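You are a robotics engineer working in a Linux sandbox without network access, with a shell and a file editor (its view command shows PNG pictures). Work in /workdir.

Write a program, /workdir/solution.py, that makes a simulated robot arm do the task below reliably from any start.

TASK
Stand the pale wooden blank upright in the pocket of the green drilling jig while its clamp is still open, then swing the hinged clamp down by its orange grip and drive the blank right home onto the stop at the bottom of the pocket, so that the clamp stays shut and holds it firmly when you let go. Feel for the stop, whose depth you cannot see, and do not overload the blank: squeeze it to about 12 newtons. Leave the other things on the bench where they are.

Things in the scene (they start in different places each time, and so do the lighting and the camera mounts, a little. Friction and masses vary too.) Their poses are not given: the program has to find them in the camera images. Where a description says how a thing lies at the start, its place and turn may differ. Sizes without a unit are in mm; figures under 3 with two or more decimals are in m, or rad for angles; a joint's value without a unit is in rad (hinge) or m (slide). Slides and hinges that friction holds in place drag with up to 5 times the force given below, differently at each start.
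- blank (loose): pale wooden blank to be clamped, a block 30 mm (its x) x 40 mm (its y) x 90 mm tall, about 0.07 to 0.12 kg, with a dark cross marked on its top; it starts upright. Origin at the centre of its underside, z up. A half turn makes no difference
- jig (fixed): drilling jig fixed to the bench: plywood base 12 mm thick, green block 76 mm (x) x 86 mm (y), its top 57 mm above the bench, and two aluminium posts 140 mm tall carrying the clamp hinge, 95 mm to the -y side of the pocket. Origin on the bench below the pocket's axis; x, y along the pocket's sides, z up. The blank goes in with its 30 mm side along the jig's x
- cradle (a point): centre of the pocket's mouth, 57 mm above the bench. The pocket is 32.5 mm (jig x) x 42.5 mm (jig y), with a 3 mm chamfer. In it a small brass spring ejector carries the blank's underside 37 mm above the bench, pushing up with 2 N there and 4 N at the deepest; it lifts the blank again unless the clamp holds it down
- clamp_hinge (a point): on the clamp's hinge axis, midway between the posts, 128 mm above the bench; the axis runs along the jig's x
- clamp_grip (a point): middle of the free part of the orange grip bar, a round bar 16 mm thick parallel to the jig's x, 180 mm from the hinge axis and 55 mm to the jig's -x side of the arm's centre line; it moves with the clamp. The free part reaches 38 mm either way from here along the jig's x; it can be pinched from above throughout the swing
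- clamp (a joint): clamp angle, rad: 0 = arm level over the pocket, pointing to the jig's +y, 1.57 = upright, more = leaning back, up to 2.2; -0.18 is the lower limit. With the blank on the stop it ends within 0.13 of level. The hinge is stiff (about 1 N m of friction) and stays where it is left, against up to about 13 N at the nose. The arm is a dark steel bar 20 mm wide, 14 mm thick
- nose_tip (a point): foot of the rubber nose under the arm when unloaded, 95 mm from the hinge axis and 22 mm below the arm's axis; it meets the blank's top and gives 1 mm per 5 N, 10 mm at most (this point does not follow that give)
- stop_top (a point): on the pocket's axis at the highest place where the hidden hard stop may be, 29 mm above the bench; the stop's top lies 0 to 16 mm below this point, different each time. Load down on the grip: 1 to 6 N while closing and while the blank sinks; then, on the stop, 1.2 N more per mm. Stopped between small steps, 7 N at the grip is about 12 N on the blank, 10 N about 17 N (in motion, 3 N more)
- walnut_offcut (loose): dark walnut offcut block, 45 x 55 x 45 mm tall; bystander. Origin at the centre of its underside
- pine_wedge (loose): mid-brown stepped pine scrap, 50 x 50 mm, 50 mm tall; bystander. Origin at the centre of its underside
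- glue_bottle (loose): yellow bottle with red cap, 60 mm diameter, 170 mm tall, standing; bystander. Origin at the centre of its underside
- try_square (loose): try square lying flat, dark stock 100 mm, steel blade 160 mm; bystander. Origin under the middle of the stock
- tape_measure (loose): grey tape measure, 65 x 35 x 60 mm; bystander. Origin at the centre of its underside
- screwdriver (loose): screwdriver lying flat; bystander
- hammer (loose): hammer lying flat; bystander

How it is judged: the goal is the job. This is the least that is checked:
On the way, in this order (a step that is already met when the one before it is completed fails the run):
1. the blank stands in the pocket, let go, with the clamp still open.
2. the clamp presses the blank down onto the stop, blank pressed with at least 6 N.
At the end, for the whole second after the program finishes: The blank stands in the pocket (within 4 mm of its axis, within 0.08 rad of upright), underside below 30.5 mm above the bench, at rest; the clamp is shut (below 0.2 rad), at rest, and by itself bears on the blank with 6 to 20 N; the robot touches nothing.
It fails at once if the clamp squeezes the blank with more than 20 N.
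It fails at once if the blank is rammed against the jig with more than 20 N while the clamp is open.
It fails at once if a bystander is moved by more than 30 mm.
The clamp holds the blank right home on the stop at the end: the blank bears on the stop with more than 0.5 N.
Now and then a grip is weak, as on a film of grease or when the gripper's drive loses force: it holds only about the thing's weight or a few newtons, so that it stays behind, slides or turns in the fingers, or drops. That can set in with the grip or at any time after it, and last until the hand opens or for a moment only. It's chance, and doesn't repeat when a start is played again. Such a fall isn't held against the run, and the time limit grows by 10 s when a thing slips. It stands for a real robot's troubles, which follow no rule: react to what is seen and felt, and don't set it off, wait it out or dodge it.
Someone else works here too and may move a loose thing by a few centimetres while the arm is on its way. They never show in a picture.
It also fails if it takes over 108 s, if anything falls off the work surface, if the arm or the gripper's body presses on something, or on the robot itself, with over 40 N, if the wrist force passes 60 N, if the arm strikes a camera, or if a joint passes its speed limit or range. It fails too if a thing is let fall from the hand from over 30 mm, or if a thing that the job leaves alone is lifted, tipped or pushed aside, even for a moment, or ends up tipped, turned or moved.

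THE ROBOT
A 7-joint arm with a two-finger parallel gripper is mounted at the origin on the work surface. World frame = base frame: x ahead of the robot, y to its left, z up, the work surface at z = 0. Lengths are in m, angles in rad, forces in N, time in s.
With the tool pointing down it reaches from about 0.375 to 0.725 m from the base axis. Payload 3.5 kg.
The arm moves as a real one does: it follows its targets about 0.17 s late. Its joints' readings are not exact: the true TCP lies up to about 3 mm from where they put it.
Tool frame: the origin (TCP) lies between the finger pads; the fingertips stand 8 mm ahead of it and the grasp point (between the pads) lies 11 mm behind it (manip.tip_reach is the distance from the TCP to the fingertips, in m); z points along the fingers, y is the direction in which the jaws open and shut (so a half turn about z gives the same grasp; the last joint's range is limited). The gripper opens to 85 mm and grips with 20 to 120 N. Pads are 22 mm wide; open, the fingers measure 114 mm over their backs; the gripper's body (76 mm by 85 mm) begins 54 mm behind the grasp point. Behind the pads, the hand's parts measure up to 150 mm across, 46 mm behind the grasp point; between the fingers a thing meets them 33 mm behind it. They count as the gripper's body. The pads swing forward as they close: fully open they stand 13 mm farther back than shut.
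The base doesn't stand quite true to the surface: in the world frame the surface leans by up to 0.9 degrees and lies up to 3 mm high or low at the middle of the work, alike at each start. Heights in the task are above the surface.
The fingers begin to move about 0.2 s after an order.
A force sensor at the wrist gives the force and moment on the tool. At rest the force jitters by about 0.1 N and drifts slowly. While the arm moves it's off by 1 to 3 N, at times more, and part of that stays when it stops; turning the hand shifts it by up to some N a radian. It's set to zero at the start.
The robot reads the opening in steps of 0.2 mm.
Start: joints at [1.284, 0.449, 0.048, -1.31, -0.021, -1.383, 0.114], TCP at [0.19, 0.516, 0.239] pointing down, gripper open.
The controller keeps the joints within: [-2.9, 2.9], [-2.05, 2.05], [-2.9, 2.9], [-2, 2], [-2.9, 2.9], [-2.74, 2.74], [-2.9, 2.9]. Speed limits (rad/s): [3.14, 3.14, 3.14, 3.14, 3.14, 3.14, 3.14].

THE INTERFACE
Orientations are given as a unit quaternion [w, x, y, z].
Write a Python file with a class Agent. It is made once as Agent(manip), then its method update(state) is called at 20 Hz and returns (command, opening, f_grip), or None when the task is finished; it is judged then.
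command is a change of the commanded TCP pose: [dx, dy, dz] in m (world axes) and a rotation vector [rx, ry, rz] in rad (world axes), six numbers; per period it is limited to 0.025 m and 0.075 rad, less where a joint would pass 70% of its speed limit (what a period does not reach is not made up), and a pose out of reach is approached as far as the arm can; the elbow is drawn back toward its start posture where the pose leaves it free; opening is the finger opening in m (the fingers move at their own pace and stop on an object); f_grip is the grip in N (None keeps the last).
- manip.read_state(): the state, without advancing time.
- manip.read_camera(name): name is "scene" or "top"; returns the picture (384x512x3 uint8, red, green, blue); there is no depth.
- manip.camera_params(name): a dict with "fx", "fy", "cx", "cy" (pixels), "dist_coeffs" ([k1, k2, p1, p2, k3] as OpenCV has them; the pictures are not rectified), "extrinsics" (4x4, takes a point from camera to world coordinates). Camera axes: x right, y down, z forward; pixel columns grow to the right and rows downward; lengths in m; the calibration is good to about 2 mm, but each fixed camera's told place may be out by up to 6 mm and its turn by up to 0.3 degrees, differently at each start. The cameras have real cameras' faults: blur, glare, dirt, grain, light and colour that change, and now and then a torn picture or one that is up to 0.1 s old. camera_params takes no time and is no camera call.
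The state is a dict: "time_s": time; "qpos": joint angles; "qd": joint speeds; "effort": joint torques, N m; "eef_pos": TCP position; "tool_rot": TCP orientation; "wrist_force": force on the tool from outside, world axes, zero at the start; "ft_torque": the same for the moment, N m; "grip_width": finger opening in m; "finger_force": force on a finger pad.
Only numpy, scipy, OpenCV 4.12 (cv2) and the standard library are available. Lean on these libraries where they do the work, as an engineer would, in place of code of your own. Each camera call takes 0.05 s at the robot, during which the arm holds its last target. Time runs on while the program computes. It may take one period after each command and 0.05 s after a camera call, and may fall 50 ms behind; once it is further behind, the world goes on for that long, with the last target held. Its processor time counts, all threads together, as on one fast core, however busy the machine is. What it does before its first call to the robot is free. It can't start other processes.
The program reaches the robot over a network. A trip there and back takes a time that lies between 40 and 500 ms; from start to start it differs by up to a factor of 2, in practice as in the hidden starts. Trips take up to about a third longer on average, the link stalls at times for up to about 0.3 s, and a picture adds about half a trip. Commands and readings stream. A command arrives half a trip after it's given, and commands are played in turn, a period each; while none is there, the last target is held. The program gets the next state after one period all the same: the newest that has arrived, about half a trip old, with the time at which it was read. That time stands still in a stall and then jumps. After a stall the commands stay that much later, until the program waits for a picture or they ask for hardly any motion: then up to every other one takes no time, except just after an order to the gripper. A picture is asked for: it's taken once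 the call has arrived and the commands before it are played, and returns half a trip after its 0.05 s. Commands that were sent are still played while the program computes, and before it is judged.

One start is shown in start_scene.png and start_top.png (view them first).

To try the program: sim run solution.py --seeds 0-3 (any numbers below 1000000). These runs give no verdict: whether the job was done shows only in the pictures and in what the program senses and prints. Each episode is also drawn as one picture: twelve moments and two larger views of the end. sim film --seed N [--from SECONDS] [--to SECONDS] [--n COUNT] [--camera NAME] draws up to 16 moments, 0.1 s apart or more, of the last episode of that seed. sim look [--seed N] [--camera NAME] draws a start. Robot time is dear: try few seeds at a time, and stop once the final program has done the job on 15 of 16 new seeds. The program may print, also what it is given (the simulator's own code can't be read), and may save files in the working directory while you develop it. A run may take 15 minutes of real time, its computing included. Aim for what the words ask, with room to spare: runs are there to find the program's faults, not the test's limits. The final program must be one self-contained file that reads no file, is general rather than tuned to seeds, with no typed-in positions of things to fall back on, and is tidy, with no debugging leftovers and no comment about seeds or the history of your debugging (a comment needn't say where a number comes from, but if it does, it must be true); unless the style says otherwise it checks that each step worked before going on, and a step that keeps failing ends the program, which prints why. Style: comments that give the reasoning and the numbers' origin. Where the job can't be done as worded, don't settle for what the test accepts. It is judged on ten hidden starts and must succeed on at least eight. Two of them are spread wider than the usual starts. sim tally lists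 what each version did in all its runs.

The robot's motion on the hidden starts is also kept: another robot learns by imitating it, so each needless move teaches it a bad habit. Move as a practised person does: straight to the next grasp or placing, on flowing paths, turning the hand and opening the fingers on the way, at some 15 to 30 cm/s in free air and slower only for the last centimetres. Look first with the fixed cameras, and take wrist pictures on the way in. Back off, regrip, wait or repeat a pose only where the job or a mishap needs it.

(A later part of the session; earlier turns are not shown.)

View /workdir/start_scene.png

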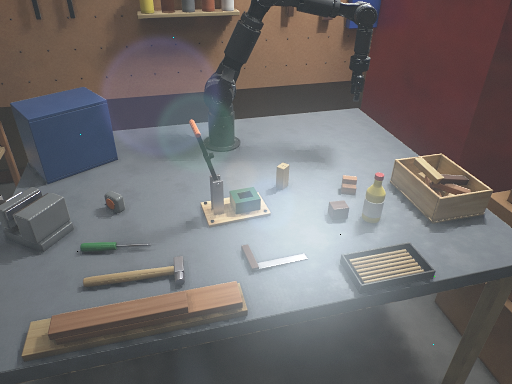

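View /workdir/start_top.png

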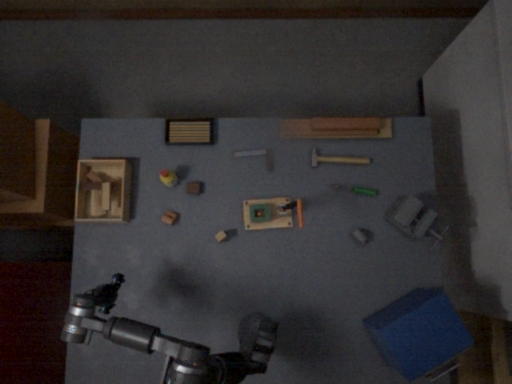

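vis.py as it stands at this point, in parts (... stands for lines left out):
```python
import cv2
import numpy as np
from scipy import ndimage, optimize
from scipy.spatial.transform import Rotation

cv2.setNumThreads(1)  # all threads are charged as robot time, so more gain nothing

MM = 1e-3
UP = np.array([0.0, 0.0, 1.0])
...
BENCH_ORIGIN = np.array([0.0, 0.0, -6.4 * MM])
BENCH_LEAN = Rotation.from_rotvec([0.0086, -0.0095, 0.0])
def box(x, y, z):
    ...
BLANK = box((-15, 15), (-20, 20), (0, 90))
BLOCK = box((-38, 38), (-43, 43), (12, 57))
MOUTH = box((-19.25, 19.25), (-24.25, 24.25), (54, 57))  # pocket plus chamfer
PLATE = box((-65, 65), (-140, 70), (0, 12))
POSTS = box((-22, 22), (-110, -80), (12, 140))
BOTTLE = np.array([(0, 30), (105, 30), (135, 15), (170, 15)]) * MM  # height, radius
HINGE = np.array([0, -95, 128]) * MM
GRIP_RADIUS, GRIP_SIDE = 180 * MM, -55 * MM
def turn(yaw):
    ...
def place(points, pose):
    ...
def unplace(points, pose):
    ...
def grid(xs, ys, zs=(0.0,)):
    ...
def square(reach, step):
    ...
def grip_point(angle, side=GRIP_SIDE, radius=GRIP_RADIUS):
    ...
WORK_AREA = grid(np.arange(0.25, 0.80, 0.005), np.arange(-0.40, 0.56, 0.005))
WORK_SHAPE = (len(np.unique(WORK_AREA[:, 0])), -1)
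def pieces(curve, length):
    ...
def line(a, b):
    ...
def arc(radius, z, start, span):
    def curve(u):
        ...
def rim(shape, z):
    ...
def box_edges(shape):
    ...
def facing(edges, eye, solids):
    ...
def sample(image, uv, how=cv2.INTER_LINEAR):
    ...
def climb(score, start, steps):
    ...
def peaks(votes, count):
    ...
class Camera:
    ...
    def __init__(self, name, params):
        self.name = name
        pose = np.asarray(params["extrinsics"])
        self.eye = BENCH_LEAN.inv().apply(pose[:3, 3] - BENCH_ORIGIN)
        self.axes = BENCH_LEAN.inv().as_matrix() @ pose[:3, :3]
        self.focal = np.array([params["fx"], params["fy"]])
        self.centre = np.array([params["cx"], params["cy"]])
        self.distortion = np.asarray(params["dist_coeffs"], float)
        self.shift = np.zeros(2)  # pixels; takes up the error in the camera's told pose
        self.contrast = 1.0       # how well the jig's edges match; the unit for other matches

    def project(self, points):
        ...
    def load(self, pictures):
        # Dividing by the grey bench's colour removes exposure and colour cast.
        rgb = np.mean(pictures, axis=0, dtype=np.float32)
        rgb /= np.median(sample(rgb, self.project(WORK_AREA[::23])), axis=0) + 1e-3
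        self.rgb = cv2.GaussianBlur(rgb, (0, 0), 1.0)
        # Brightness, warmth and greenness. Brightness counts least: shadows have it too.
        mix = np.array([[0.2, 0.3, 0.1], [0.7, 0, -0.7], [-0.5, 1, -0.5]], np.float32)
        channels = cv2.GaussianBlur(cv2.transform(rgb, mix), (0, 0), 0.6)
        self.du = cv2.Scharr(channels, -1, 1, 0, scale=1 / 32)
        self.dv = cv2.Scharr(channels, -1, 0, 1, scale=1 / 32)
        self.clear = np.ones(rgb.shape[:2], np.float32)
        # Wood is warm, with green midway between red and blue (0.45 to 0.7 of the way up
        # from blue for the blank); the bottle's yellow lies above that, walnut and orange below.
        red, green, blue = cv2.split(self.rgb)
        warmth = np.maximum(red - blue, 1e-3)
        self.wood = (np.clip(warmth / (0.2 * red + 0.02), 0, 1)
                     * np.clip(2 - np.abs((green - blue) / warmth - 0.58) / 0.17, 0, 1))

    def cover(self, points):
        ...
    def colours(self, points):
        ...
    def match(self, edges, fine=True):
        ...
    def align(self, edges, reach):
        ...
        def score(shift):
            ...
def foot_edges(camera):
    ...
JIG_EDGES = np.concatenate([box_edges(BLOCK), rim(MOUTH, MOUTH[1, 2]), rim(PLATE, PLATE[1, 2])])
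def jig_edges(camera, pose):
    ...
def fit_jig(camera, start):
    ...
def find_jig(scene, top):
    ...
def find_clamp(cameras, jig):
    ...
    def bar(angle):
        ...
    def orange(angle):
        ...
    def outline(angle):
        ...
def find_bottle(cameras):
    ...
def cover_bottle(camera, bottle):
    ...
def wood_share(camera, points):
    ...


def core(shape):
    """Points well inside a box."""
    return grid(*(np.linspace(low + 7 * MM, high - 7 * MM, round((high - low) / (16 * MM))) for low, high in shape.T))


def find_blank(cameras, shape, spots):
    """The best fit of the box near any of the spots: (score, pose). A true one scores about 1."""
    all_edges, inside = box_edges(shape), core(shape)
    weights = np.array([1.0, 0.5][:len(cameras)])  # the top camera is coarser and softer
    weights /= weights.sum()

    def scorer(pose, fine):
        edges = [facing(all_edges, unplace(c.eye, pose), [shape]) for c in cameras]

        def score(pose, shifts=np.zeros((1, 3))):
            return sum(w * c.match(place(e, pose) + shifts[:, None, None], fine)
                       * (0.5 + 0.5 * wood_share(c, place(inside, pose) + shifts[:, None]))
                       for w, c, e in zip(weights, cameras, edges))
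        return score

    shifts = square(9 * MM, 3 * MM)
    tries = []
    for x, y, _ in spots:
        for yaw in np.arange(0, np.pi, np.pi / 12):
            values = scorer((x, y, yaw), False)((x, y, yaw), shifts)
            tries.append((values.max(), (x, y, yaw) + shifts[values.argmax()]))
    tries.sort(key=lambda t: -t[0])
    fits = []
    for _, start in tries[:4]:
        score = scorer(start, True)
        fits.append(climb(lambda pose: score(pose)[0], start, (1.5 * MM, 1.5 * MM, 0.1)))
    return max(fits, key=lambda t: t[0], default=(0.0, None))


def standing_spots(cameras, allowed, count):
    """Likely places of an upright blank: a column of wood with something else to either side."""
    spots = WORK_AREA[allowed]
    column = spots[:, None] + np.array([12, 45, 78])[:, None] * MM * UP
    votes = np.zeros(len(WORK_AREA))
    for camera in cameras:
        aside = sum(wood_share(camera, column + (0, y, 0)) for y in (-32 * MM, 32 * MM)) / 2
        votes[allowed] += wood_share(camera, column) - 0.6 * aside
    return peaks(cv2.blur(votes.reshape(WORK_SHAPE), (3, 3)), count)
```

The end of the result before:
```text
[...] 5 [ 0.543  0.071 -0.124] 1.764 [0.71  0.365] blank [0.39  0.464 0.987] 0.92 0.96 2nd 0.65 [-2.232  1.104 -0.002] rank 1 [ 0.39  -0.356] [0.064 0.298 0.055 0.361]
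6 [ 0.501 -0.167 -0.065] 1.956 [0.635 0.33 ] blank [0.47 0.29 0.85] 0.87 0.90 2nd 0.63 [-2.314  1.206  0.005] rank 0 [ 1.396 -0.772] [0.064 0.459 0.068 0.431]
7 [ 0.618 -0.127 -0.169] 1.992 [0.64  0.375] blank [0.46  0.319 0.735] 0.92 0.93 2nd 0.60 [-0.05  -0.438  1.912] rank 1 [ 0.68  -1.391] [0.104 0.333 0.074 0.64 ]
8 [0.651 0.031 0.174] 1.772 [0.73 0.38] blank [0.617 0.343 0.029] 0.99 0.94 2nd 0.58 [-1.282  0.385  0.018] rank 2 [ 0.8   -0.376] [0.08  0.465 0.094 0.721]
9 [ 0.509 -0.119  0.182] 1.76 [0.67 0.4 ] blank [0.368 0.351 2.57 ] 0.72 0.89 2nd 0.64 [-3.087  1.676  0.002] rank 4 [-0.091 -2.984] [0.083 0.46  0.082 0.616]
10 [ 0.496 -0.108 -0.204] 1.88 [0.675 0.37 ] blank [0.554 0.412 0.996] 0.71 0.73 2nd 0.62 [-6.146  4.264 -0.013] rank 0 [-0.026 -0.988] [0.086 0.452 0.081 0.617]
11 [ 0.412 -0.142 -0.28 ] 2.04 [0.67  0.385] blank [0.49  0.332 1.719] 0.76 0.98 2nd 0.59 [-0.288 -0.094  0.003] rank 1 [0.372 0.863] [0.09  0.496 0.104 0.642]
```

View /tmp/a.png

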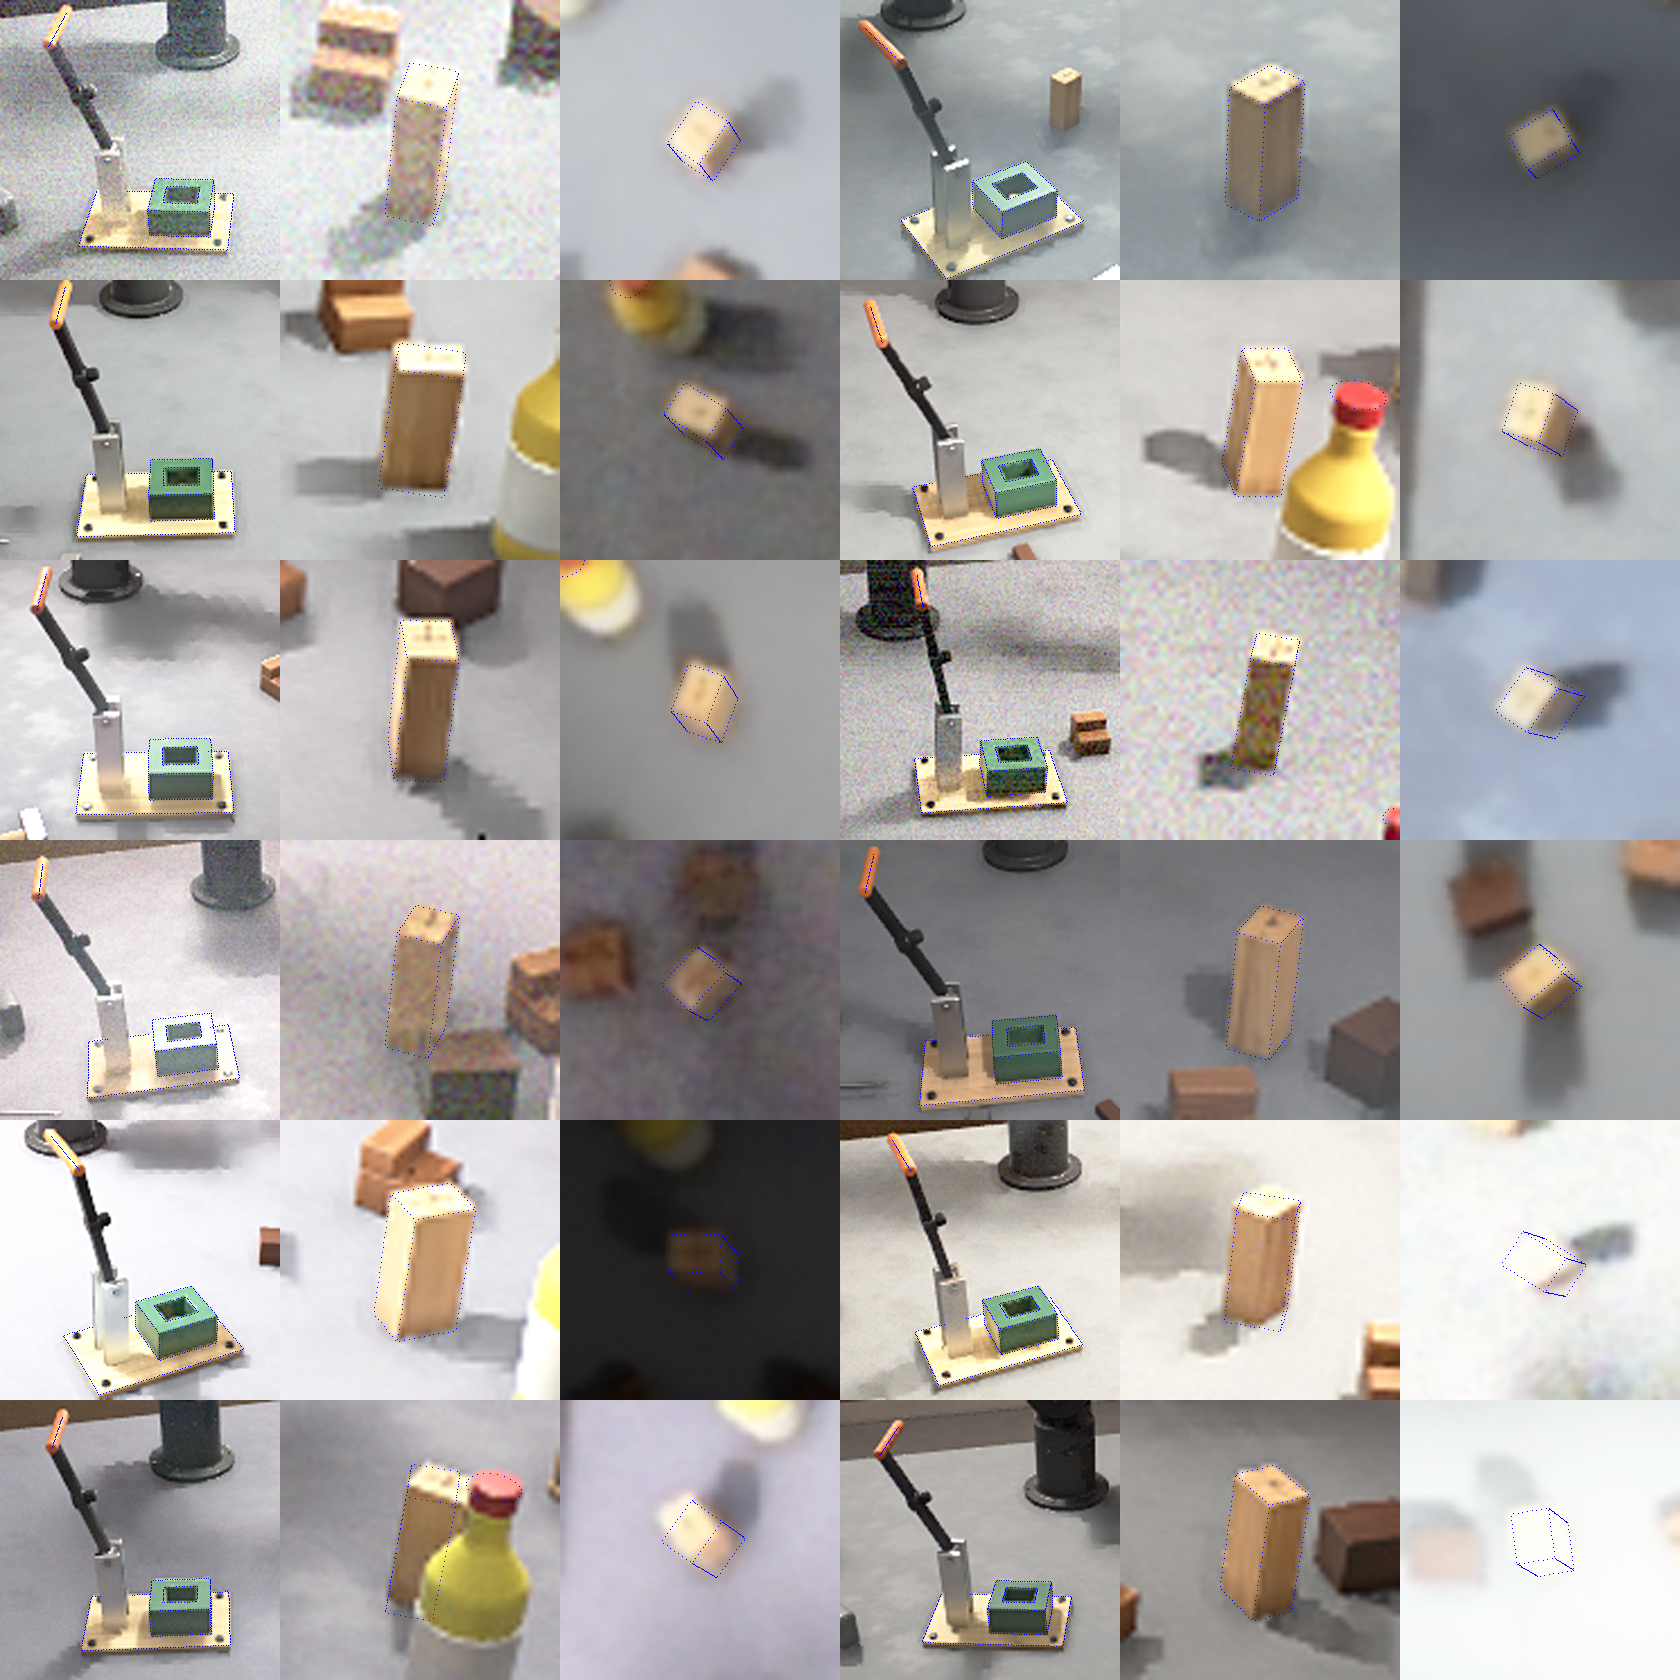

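```bash
cd /workdir; python3 - <<'E'
s=open('vis.py').read()
s=s.replace("from scipy import ndimage, optimize","from scipy import ndimage, optimize, special")
s=s.replace("""        channels = cv2.GaussianBlur(cv2.transform(rgb, mix), (0, 0), 0.6)
""","""        self.channels = cv2.transform(rgb, mix)
        channels = cv2.GaussianBlur(self.channels, (0, 0), 0.6)
""")
s=s.replace("""        self.shift = np.zeros(2) ""","""        self.blur = {"scene": 0.55, "top": 1.1}[name]  # pixels, judged from the pictures' edges
        self.shift = np.zeros(2) """)
i=s.index("def find_blank"); j=s.index("def standing_spots")
s=s[:i]+'''def corners(shape):
    return grid(*shape.T)


# Corner numbers of a box's faces, anticlockwise seen from outside.
FACES = np.array([[0, 1, 3, 2], [4, 6, 7, 5], [0, 4, 5, 1], [2, 3, 7, 6], [0, 2, 6, 4], [1, 5, 7, 3]])


class Patch:
    """A small part of a picture, to be compared with a drawing of a box.

    The blank is only ten pixels wide, too few for edges alone to tell its 30 mm side
    from its 40 mm side. So it is drawn with the camera's blur, each face in its
    best-fitting colour, in front of a smoothed copy of what surrounds it.
    """

    def __init__(self, camera, points, margin=6):
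        self.camera = camera
        uv = camera.project(points)
        size = np.array(camera.clear.shape[::-1])
        u0, v0 = np.clip(uv.min(0) - margin, 0, size - 2).astype(int)
        u1, v1 = np.clip(uv.max(0) + margin + 1, 2, size).astype(int)
        self.image = np.ascontiguousarray(camera.channels[v0:v1, u0:u1])
        self.clear = camera.clear[v0:v1, u0:u1]
        v, u = np.mgrid[v0:v1, u0:u1]
        self.pixels = np.array([u.ravel(), v.ravel(), np.ones(u.size)], np.float32)
        self.empty = np.linalg.norm((self.image - self.smoothed(self.clear)) * self.clear[..., None]) + 1e-6

    def smoothed(self, weight):
        blurred = cv2.GaussianBlur(np.dstack([self.image * weight[..., None], weight]), (0, 0), 2.0)
        return blurred[..., :3] / (blurred[..., 3:] + 1e-5)

    def misfit(self, points):
        """Picture minus drawing of the box with these corners; its norm is 1 if the box explains nothing."""
        quads = self.camera.project(points)[FACES]
        sides = quads[:, [1, 2, 3, 0]] - quads
        front = sides[:, 0, 0] * sides[:, 1, 1] < sides[:, 0, 1] * sides[:, 1, 0]
        quads, sides = quads[front], sides[front]
        inward = sides[..., ::-1] * (1, -1) / (np.linalg.norm(sides, axis=-1, keepdims=True) + 1e-9)
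        lines = np.dstack([inward, -(inward * quads).sum(-1)]) * 0.85 / self.camera.blur
        inside = 0.5 + 0.5 * np.tanh(lines.astype(np.float32) @ self.pixels)
        # Between two opposite sides the shares add up, which stays true for a sliver of a face.
        faces = np.maximum(inside[:, :2] + inside[:, 2:] - 1, 0).prod(1)
        outside = np.maximum(1 - faces.sum(0), 0).reshape(self.clear.shape)
        behind = outside[..., None] * self.smoothed(outside ** 6 * self.clear)
        rest = ((self.image - behind) * self.clear[..., None]).reshape(-1, 3)
        faces *= self.clear.ravel()
        colours = np.linalg.solve(faces @ faces.T + 0.01 * np.eye(len(faces), dtype=np.float32), faces @ rest)
        return (rest - faces.T @ colours).ravel() / self.empty


def settle(misfit, count):
    """Least squares from zero over count parameters, each scaled so that 1 is about a millimetre."""
    def slope(q):
        here = misfit(q)
        return np.array([misfit(q + step) - here for step in 0.1 * np.eye(count)], float).T / 0.1
    q, _, info, _, _ = optimize.leastsq(lambda q: misfit(q).astype(float), np.zeros(count), slope,
                                        full_output=True, ftol=1e-3, maxfev=8)
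    return info["fvec"] @ info["fvec"], q


def fit_blank(cameras, shape, start, turns=(0.0,)):
    """Draws the box at start, turned by each of turns, and refines: (unexplained share, pose)."""
    points = corners(shape)
    patches = [Patch(c, np.vstack([place(points, start + (0, 0, t)) for t in turns])) for c in cameras]
    unit = np.array([MM, MM, 0.04])
    fits = []
    for t in turns:
        def misfit(q):
            drawn = place(points, start + (0, 0, t) + q[:3] * unit)
            parts = [patches[0].misfit(drawn)]
            if len(patches) > 1:  # away from the jig the two cameras disagree by a few mm
                parts += [0.7 * patches[1].misfit(drawn + (q[3] * MM, q[4] * MM, 0)), 0.015 * q[3:]]
            return np.concatenate(parts)
        cost, q = settle(misfit, 1 + 2 * len(patches))
        fits.append((cost / (1 + 0.49 * (len(patches) - 1)), start + (0, 0, t) + q[:3] * unit))
    if DEBUG: print([(round(c,3),round(p[2]%np.pi,2)) for c,p in fits])
    return min(fits, key=lambda f: f[0])


def blank_score(cameras, shape, pose, shifts=np.zeros((1, 3))):
    """Edge match times woodiness for the box at pose plus each shift; about 0.9 for a true one."""
    edges, inside = outline_and_core(shape.tobytes())
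    return np.average([c.match(place(facing(edges, unplace(c.eye, pose), [shape]), pose) + shifts[:, None, None], False)
                       * (0.5 + 0.5 * wood_share(c, place(inside, pose) + shifts[:, None])) for c in cameras],
                      axis=0, weights=(2, 1)[:len(cameras)])  # the top camera is coarser and softer

import functools
DEBUG=0
@functools.lru_cache
def outline_and_core(b):
    shape=np.frombuffer(b).reshape(2,3)
    return box_edges(shape),core(shape)

def find_blank(cameras, shape, spots):
    shifts = square(8 * MM, 4 * MM)
    tries = []
    for x, y, _ in spots:
        poses = [np.array([x, y, yaw]) for yaw in np.arange(0, np.pi, np.pi / 8)]
        values = np.array([blank_score(cameras, shape, pose, shifts) for pose in poses])
        i, k = np.unravel_index(values.argmax(), values.shape)
        tries.append((values.max(), poses[i] + shifts[k]))
    tries.sort(key=lambda t: -t[0])
    fits = []
    for value, start in tries[:2]:
        if value > 0.8 * tries[0][0]:
            left, pose = fit_blank(cameras, shape, start, np.arange(0, np.pi, np.pi / 6))
            fits.append((blank_score(cameras, shape, pose)[0] * (1.5 - left), pose))
    return max(fits, key=lambda t: t[0], default=(0.0, None))


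'''+s[j:]
open('vis.py','w').write(s)
E
sed -i 's/^T=\[\]/T=[];V.DEBUG=len(sys.argv)>2/' tv.py; OMP_NUM_THREADS=1 OPENBLAS_NUM_THREADS=1 python3 tv.py vis 1 | sed 's/np.float64//g'
```

View /tmp/a.png

```text
Traceback (most recent call last):
  File "/workdir/tv.py", line 21, in <module>
    v,p=find_blank(cs,BLANK,sp); t.append(time.process_time())
        ~~~~~~~~~~^^^^^^^^^^^^^
  File "/workdir/vis.py", line 428, in find_blank
    left, pose = fit_blank(cameras, shape, start, np.arange(0, np.pi, np.pi / 6))
                 ~~~~~~~~~^^^^^^^^^^^^^^^^^^^^^^^^^^^^^^^^^^^^^^^^^^^^^^^^^^^^^^^
  File "/workdir/vis.py", line 396, in fit_blank
    cost, q = settle(misfit, 1 + 2 * len(patches))
              ~~~~~~^^^^^^^^^^^^^^^^^^^^^^^^^^^^^^
  File "/workdir/vis.py", line 378, in settle
    q, _, info, _, _ = optimize.leastsq(lambda q: misfit(q).astype(float), np.zeros(count), slope,
                       ~~~~~~~~~~~~~~~~^^^^^^^^^^^^^^^^^^^^^^^^^^^^^^^^^^^^^^^^^^^^^^^^^^^^^^^^^^^
TypeError: settle.<locals>.<lambda>() takes 1 positional argument but 2 were given
```

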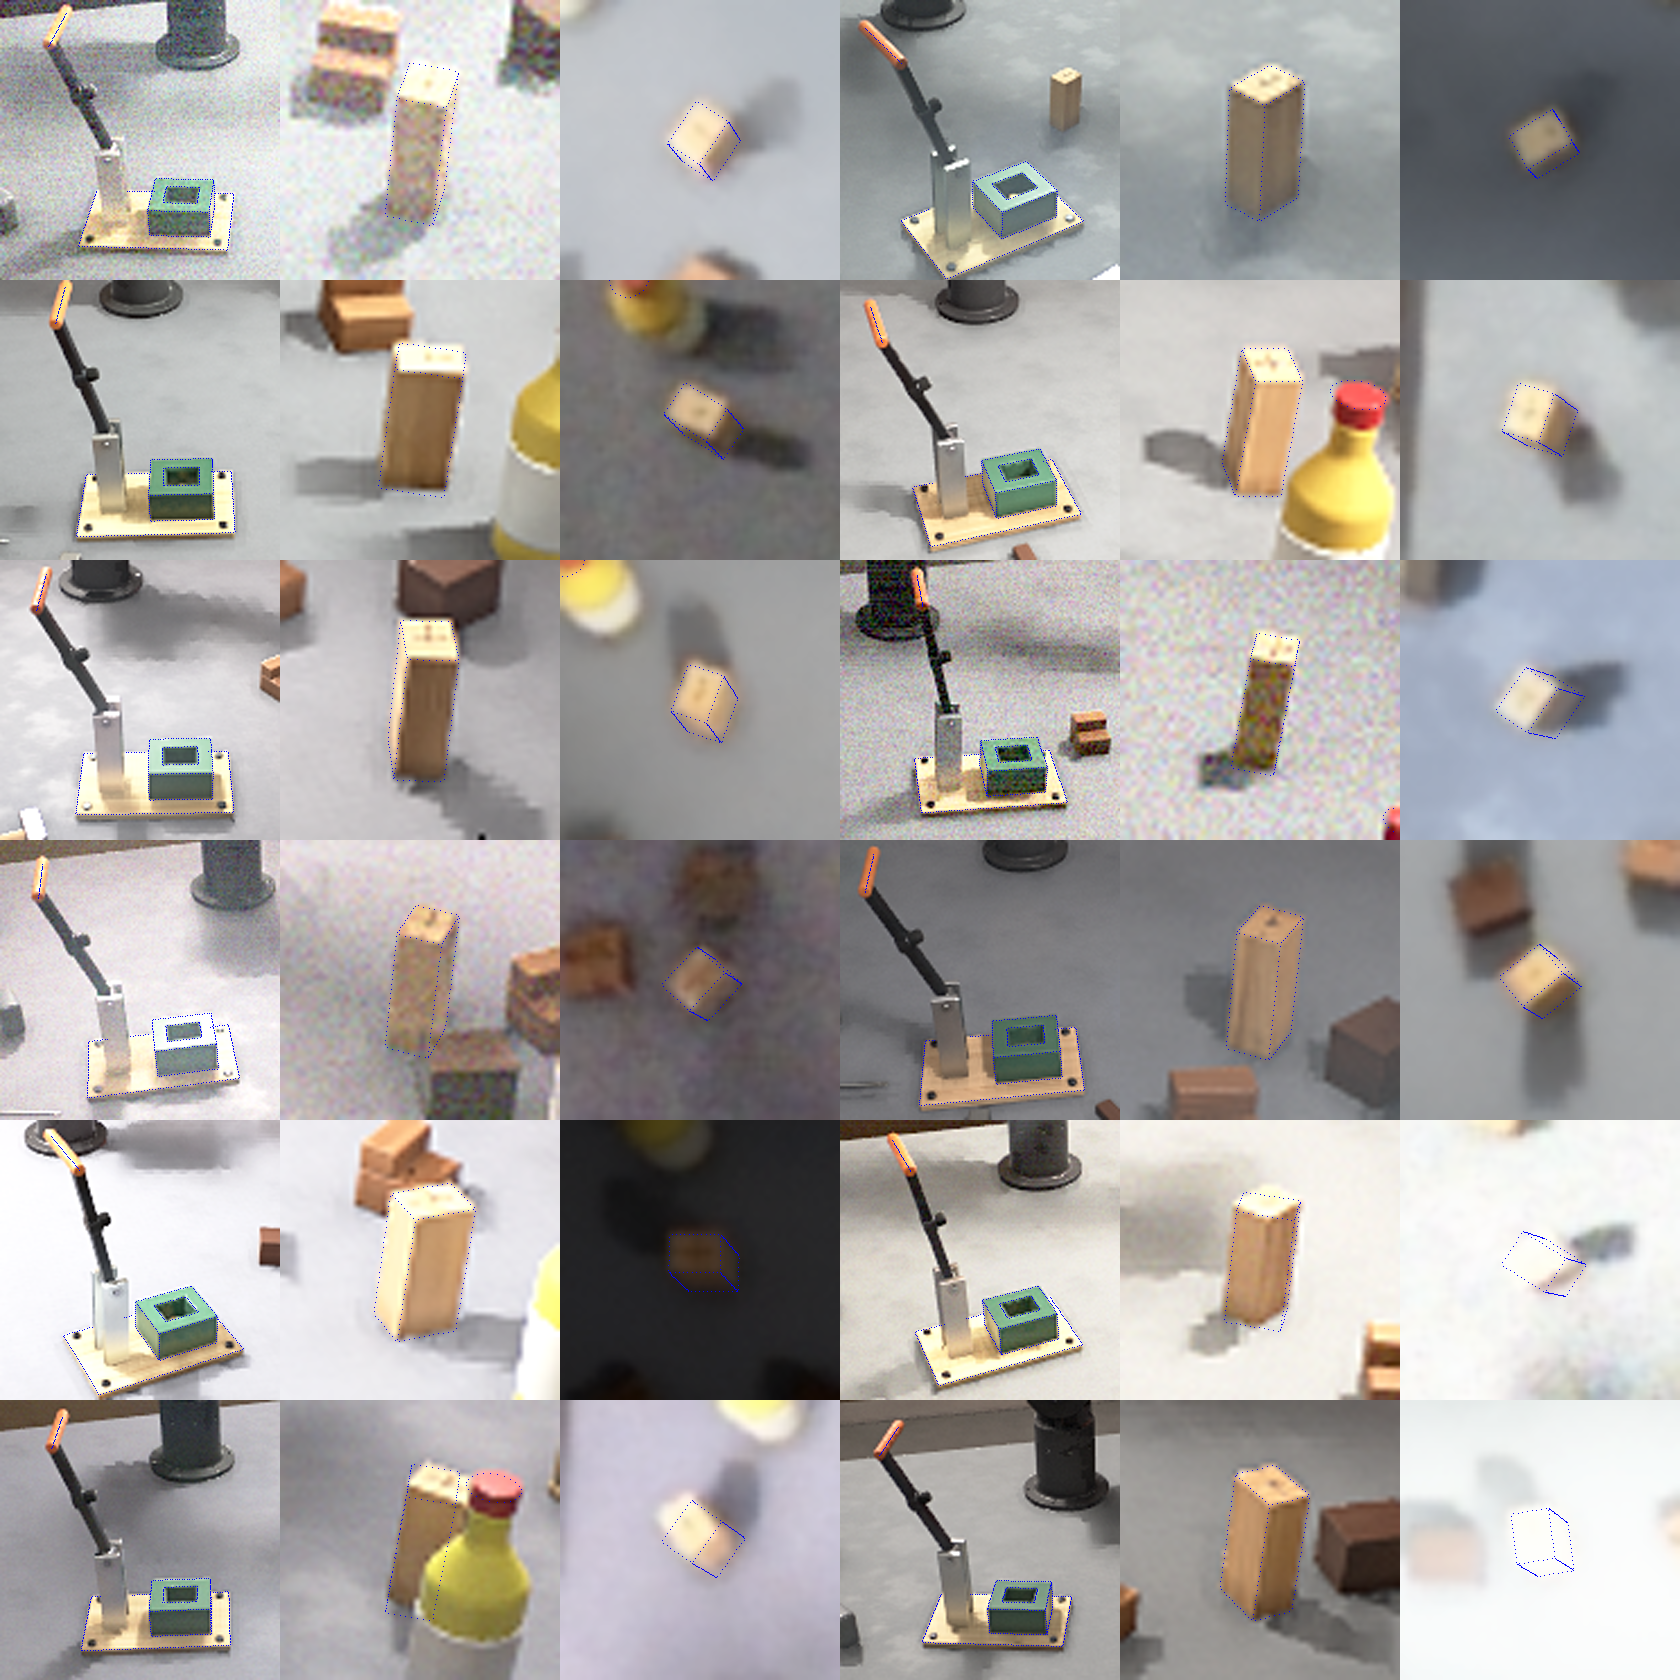

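```bash
cd /workdir; sed -i 's/np.zeros(count), slope,/np.zeros(count), Dfun=slope,/' vis.py;  OMP_NUM_THREADS=1 OPENBLAS_NUM_THREADS=1 python3 tv.py vis 1 | sed 's/np.float64//g'
```

View /tmp/a.png

```text
[((0.76), (0.99)), ((0.803), (1.09)), ((1.015), (2.33)), ((1.107), (2.73)), ((1.18), (2.88)), ((0.76), (0.99))]
[((1.429), (0.26)), ((1.388), (0.53)), ((1.266), (1.16)), ((1.507), (1.41)), ((1.361), (2.31)), ((1.303), (2.67))]
[((0.96), (1.15)), ((0.961), (1.15)), ((1.083), (2.63)), ((1.081), (2.76)), ((1.085), (2.84)), ((0.923), (0.98))]
[((1.145), (1.15)), ((1.177), (1.18)), ((1.192), (1.96)), ((1.263), (2.74)), ((1.27), (2.8)), ((1.127), (1.06))]
[((1.429), (0.26)), ((1.388), (0.53)), ((1.266), (1.16)), ((1.507), (1.41)), ((1.361), (2.31)), ((1.303), (2.67))]
[((1.421), (0.05)), ((1.39), (0.51)), ((1.357), (1.19)), ((1.506), (1.85)), ((1.375), (2.25)), ((1.313), (2.69))]
0 [ 0.52  -0.119 -0.288] 1.924 [0.715 0.33 ] blank [0.572 0.211 0.988] 0.52 0.37 2nd 0.12 [-0.219  0.175  3.134] rank 0 [-0.458 -2.081] [0.107 0.499 0.091 0.792]
[((0.261), (0.52)), ((0.261), (0.53)), ((0.964), (1.53)), ((0.883), (1.83)), ((0.891), (2.47)), ((0.261), (0.52))]
[((0.299), (0.54)), ((0.299), (0.54)), ((0.894), (1.79)), ((0.883), (1.83)), ((0.864), (2.48)), ((0.299), (0.54))]
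[((1.086), (1.21)), ((1.078), (1.35)), ((1.122), (2.04)), ((1.1), (2.64)), ((1.086), (2.85)), ((1.096), (0.95))]
[((0.824), (0.33)), ((0.821), (1.73)), ((0.826), (1.84)), ((0.833), (2.04)), ((0.823), (0.27)), ((0.823), (0.3))]
1 [ 0.636 -0.001  0.276] 1.92 [0.66  0.355] blank [0.434 0.142 0.525] 1.02 0.93 2nd 0.29 [-0.049  0.006  3.159] rank 0 [-2.547  0.58 ] [0.187 0.66  0.091 0.635]
[((0.489), (2.76)), ((0.489), (2.76)), ((0.962), (0.62)), ((0.841), (1.43)), ((0.841), (1.43)), ((0.612), (2.56))]
[((0.555), (2.75)), ((0.555), (2.75)), ((0.937), (0.64)), ((0.791), (1.43)), ((0.791), (1.43)), ((0.673), (2.56))]
[((1.586), (2.65)), ((1.586), (2.65)), ((1.661), (0.73)), ((1.298), (1.08)), ((1.296), (1.09)), ((1.354), (1.21))]
[((1.695), (2.81)), ((1.38), (1.16)), ((1.356), (1.08)), ((1.349), (1.22)), ((1.483), (1.4)), ((1.611), (2.69))]
2 [ 0.627 -0.061 -0.234] 1.836 [0.685 0.375] blank [0.594 0.334 2.76 ] 0.87 0.81 2nd 0.10 [-0.048  0.102 -0.011] rank 0 [ 0.154 -3.127] [0.045 0.354 0.099 0.691]
[((0.486), (1.29)), ((0.486), (1.29)), ((1.18), (2.51)), ((1.152), (2.6)), ((1.365), (3.14)), ((1.116), (0.79))]
[((0.407), (1.29)), ((0.407), (1.29)), ((1.172), (2.46)), ((1.135), (2.6)), ((1.29), (2.92)), ((1.145), (0.75))]
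[((1.388), (2.6)), ((1.394), (0.16)), ((1.144), (0.74)), ((0.413), (1.29)), ((0.413), (1.28)), ((1.302), (2.29))]
[((1.369), (2.71)), ((1.418), (2.96)), ((1.184), (1.1)), ((1.184), (1.13)), ((1.441), (1.39)), ((1.394), (2.67))]
[((1.496), (2.71)), ((1.426), (2.71)), ((1.188), (1.08)), ((1.184), (1.13)), ((1.206), (1.15)), ((1.48), (2.71))]
3 [ 0.601 -0.056  0.051] 1.968 [0.685 0.375] blank [0.531 0.42  1.285] 0.94 1.00 2nd 0.19 [-0.02  0.04 -0.  ] rank 0 [ 1.911 -1.272] [0.113 0.519 0.087 0.616]
[((0.409), (1.25)), ((0.409), (1.25)), ((1.417), (2.68)), ((1.204), (3.05)), ((1.005), (0.2)), ((0.41), (1.25))]
[((0.383), (1.25)), ((0.383), (1.25)), ((1.514), (2.34)), ((1.259), (2.86)), ((1.075), (0.06)), ((0.389), (1.23))]
[((0.342), (1.25)), ((0.342), (1.25)), ((1.409), (2.91)), ((1.043), (0.2)), ((1.04), (0.2)), ((0.342), (1.24))]
[((0.394), (1.25)), ((0.394), (1.24)), ((1.416), (2.87)), ((1.109), (0.08)), ((1.028), (0.21)), ((0.394), (1.25))]
[((1.819), (1.69)), ((1.821), (1.93)), ((1.886), (2.74)), ((1.765), (0.21)), ((1.759), (0.3)), ((1.805), (1.22))]
[((1.759), (0.44)), ((1.615), (1.19)), ((1.719), (1.2)), ((2.029), (2.18)), ((1.805), (2.88)), ((1.679), (0.2))]
4 [ 0.626 -0.002 -0.243] 2.016 [0.71 0.35] blank [0.619 0.257 1.246] 1.07 1.18 2nd -0.06 [-0.016  0.024 -0.001] rank 1 [0.62  0.217] [0.072 0.526 0.105 1.235]
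[((0.706), (0.98)), ((0.709), (0.99)), ((1.088), (2.17)), ((1.106), (2.71)), ((1.106), (0.05)), ((0.706), (0.98))]
[((0.705), (0.97)), ((0.708), (0.99)), ((1.025), (1.85)), ((1.107), (2.36)), ((1.106), (2.7)), ((0.705), (0.97))]
[((0.787), (0.97)), ((0.787), (0.97)), ((0.911), (1.85)), ((1.009), (0.12)), ((1.009), (0.12)), ((0.787), (0.97))]
[((1.337), (2.81)), ((1.335), (2.91)), ((1.252), (1.22)), ((1.253), (1.18)), ((1.255), (1.23)), ((1.336), (2.82))]
[((1.107), (2.61)), ((1.157), (2.69)), ((1.037), (0.97)), ((1.07), (1.13)), ((1.06), (1.59)), ((1.178), (2.21))]
5 [ 0.543  0.071 -0.124] 1.764 [0.71  0.365] blank [0.388 0.466 4.116] 0.69 0.65 2nd 0.26 [-0.414  0.353 -0.005] rank 0 [ 0.39  -0.356] [0.111 0.534 0.083 0.952]
[((0.769), (0.86)), ((0.914), (1.21)), ((0.917), (1.26)), ((1.016), (2.52)), ((0.995), (2.71)), ((0.769), (0.86))]
[((0.777), (0.86)), ((0.931), (1.28)), ((0.931), (1.28)), ((0.975), (2.63)), ((0.968), (2.71)), ((0.777), (0.86))]
[((0.988), (2.68)), ((0.967), (2.71)), ((0.77), (0.86)), ((0.928), (1.27)), ((0.928), (1.28)), ((0.973), (2.63))]
[((1.439), (1.18)), ((1.477), (1.31)), ((1.466), (2.72)), ((1.452), (2.79)), ((1.462), (2.81)), ((1.417), (1.1))]
[((1.484), (2.75)), ((1.495), (2.87)), ((1.431), (1.1)), ((1.503), (1.12)), ((1.516), (1.37)), ((1.477), (2.77))]
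6 [ 0.501 -0.167 -0.065] 1.956 [0.635 0.33 ] blank [0.468 0.29  0.863] 0.61 0.62 2nd 0.04 [-0.148  0.114  3.14 ] rank 0 [ 1.396 -0.772] [0.078 0.574 0.113 0.726]
[((0.817), (2.52)), ((1.223), (0.01)), ((0.499), (0.73)), ((1.055), (1.1)), ((1.031), (1.36)), ((0.816), (2.49))]
[((0.852), (2.53)), ((0.584), (0.66)), ((0.523), (0.73)), ((1.04), (1.36)), ((1.046), (1.37)), ((0.84), (2.48))]
[((0.748), (2.54)), ((0.804), (2.69)), ((0.493), (0.74)), ((0.896), (1.38)), ((0.896), (1.38)), ((0.747), (2.52))]
[((0.771), (2.51)), ((0.821), (2.6)), ((0.534), (0.74)), ((0.921), (1.39)), ((0.925), (1.39)), ((0.771), (2.51))]
[((1.928), (3.07)), ((1.932), (3.06)), ((1.94), (1.31)), ((1.752), (1.52)), ((1.727), (1.53)), ((1.677), (1.48))]
7 [ 0.618 -0.127 -0.169] 1.992 [0.64  0.375] blank [0.459 0.32  3.868] 0.88 0.85 2nd -0.08 [-0.048  0.032  0.01 ] rank 1 [ 0.68  -1.391] [0.104 0.45  0.061 1.088]
[((0.962), (1.17)), ((0.961), (1.44)), ((1.219), (2.26)), ((0.594), (0.03)), ((0.594), (0.03)), ((0.991), (0.96))]
[((0.56), (0.03)), ((0.561), (0.03)), ((0.956), (1.19)), ((0.926), (1.51)), ((1.312), (2.26)), ((0.56), (0.03))]
[((0.951), (0.95)), ((0.934), (1.05)), ((1.187), (1.99)), ((1.231), (2.53)), ((0.625), (0.04)), ((0.951), (0.95))]
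[((1.232), (0.05)), ((1.318), (0.06)), ((1.405), (1.04)), ((1.311), (1.22)), ((1.508), (1.69)), ((1.513), (2.89))]
[((1.647), (0.82)), ((1.621), (0.99)), ((1.646), (1.05)), ((1.729), (2.54)), ((1.717), (2.56)), ((1.764), (2.69))]
[((0.971), (1.24)), ((0.909), (1.52)), ((1.016), (2.65)), ((0.986), (2.86)), ((0.972), (2.84)), ((0.995), (1.06))]
8 [0.651 0.031 0.174] 1.772 [0.73 0.38] blank [0.616 0.343 0.032] 0.89 0.78 2nd 0.28 [-0.074  0.006  3.15 ] rank 2 [ 0.8   -0.376] [0.084 0.404 0.045 0.823]
[((0.824), (2.92)), ((0.52), (0.58)), ((0.52), (0.58)), ((0.933), (1.09)), ((0.81), (1.75)), ((0.724), (2.39))]
[((1.599), (2.77)), ((1.688), (2.76)), ((1.544), (1.06)), ((1.553), (1.05)), ((1.631), (1.09)), ((1.598), (2.66))]
[((0.689), (2.94)), ((0.69), (2.97)), ((0.392), (0.58)), ((0.883), (1.13)), ((0.663), (1.66)), ((0.673), (2.44))]
[((1.599), (2.77)), ((1.688), (2.76)), ((1.544), (1.06)), ((1.553), (1.05)), ((1.631), (1.09)), ((1.598), (2.66))]
[((1.13), (1.32)), ((1.137), (1.4)), ((1.147), (2.6)), ((1.138), (2.68)), ((1.22), (2.84)), ((1.099), (1.03))]
9 [ 0.509 -0.119  0.182] 1.76 [0.67 0.4 ] blank [0.362 0.353 3.722] 0.65 0.90 2nd 0.24 [-0.178  0.102  0.001] rank 4 [-0.091 -2.984] [0.069 0.262 0.047 0.713]
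[((0.739), (0.76)), ((0.999), (1.46)), ((0.537), (2.25)), ((0.542), (2.27)), ((0.739), (2.57)), ((0.729), (0.71))]
[((1.721), (2.78)), ((1.991), (3.04)), ((1.919), (0.87)), ((1.66), (1.18)), ((1.697), (1.22)), ((1.843), (2.64))]
[((0.626), (0.73)), ((0.884), (1.18)), ((0.447), (2.28)), ((0.447), (2.28)), ((0.447), (2.28)), ((0.777), (0.1))]
[((0.843), (1.08)), ((0.904), (1.46)), ((0.448), (2.28)), ((0.635), (2.57)), ((0.785), (2.9)), ((0.627), (0.73))]
[((1.721), (2.78)), ((1.991), (3.04)), ((1.919), (0.87)), ((1.66), (1.18)), ((1.697), (1.22)), ((1.843), (2.64))]
[((1.784), (2.79)), ((1.787), (2.8)), ((1.876), (0.98)), ((1.686), (1.22)), ((1.678), (1.22)), ((1.785), (2.79))]
10 [ 0.496 -0.108 -0.204] 1.88 [0.675 0.37 ] blank [0.556 0.421 2.251] 0.58 0.65 2nd -0.07 [-0.287  0.01   0.026] rank 0 [-0.026 -0.988] [0.088 0.491 0.08  1.251]
[((0.635), (1.72)), ((0.635), (1.72)), ((1.152), (2.5)), ((0.92), (0.44)), ((0.918), (0.45)), ((1.195), (1.04))]
[((1.47), (1.13)), ((1.487), (1.16)), ((1.649), (1.21)), ((1.867), (2.72)), ((1.871), (2.77)), ((1.738), (0.83))]
[((1.121), (2.95)), ((0.903), (0.48)), ((0.9), (0.48)), ((0.914), (1.48)), ((0.471), (1.72)), ((0.471), (1.72))]
[((0.904), (0.46)), ((0.962), (0.55)), ((0.493), (1.72)), ((0.493), (1.72)), ((0.99), (2.18)), ((1.124), (3.04))]
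[((1.47), (1.13)), ((1.487), (1.16)), ((1.649), (1.21)), ((1.867), (2.72)), ((1.871), (2.77)), ((1.738), (0.83))]
[((0.978), (2.77)), ((0.973), (0.1)), ((0.988), (0.44)), ((0.977), (1.27)), ((0.981), (1.8)), ((0.975), (1.91))]
11 [ 0.412 -0.142 -0.28 ] 2.04 [0.67  0.385] blank [0.49  0.332 1.716] 0.63 0.96 2nd 0.22 [-0.026  0.001  3.141] rank 1 [0.372 0.863] [0.088 0.502 0.091 1.111]
```

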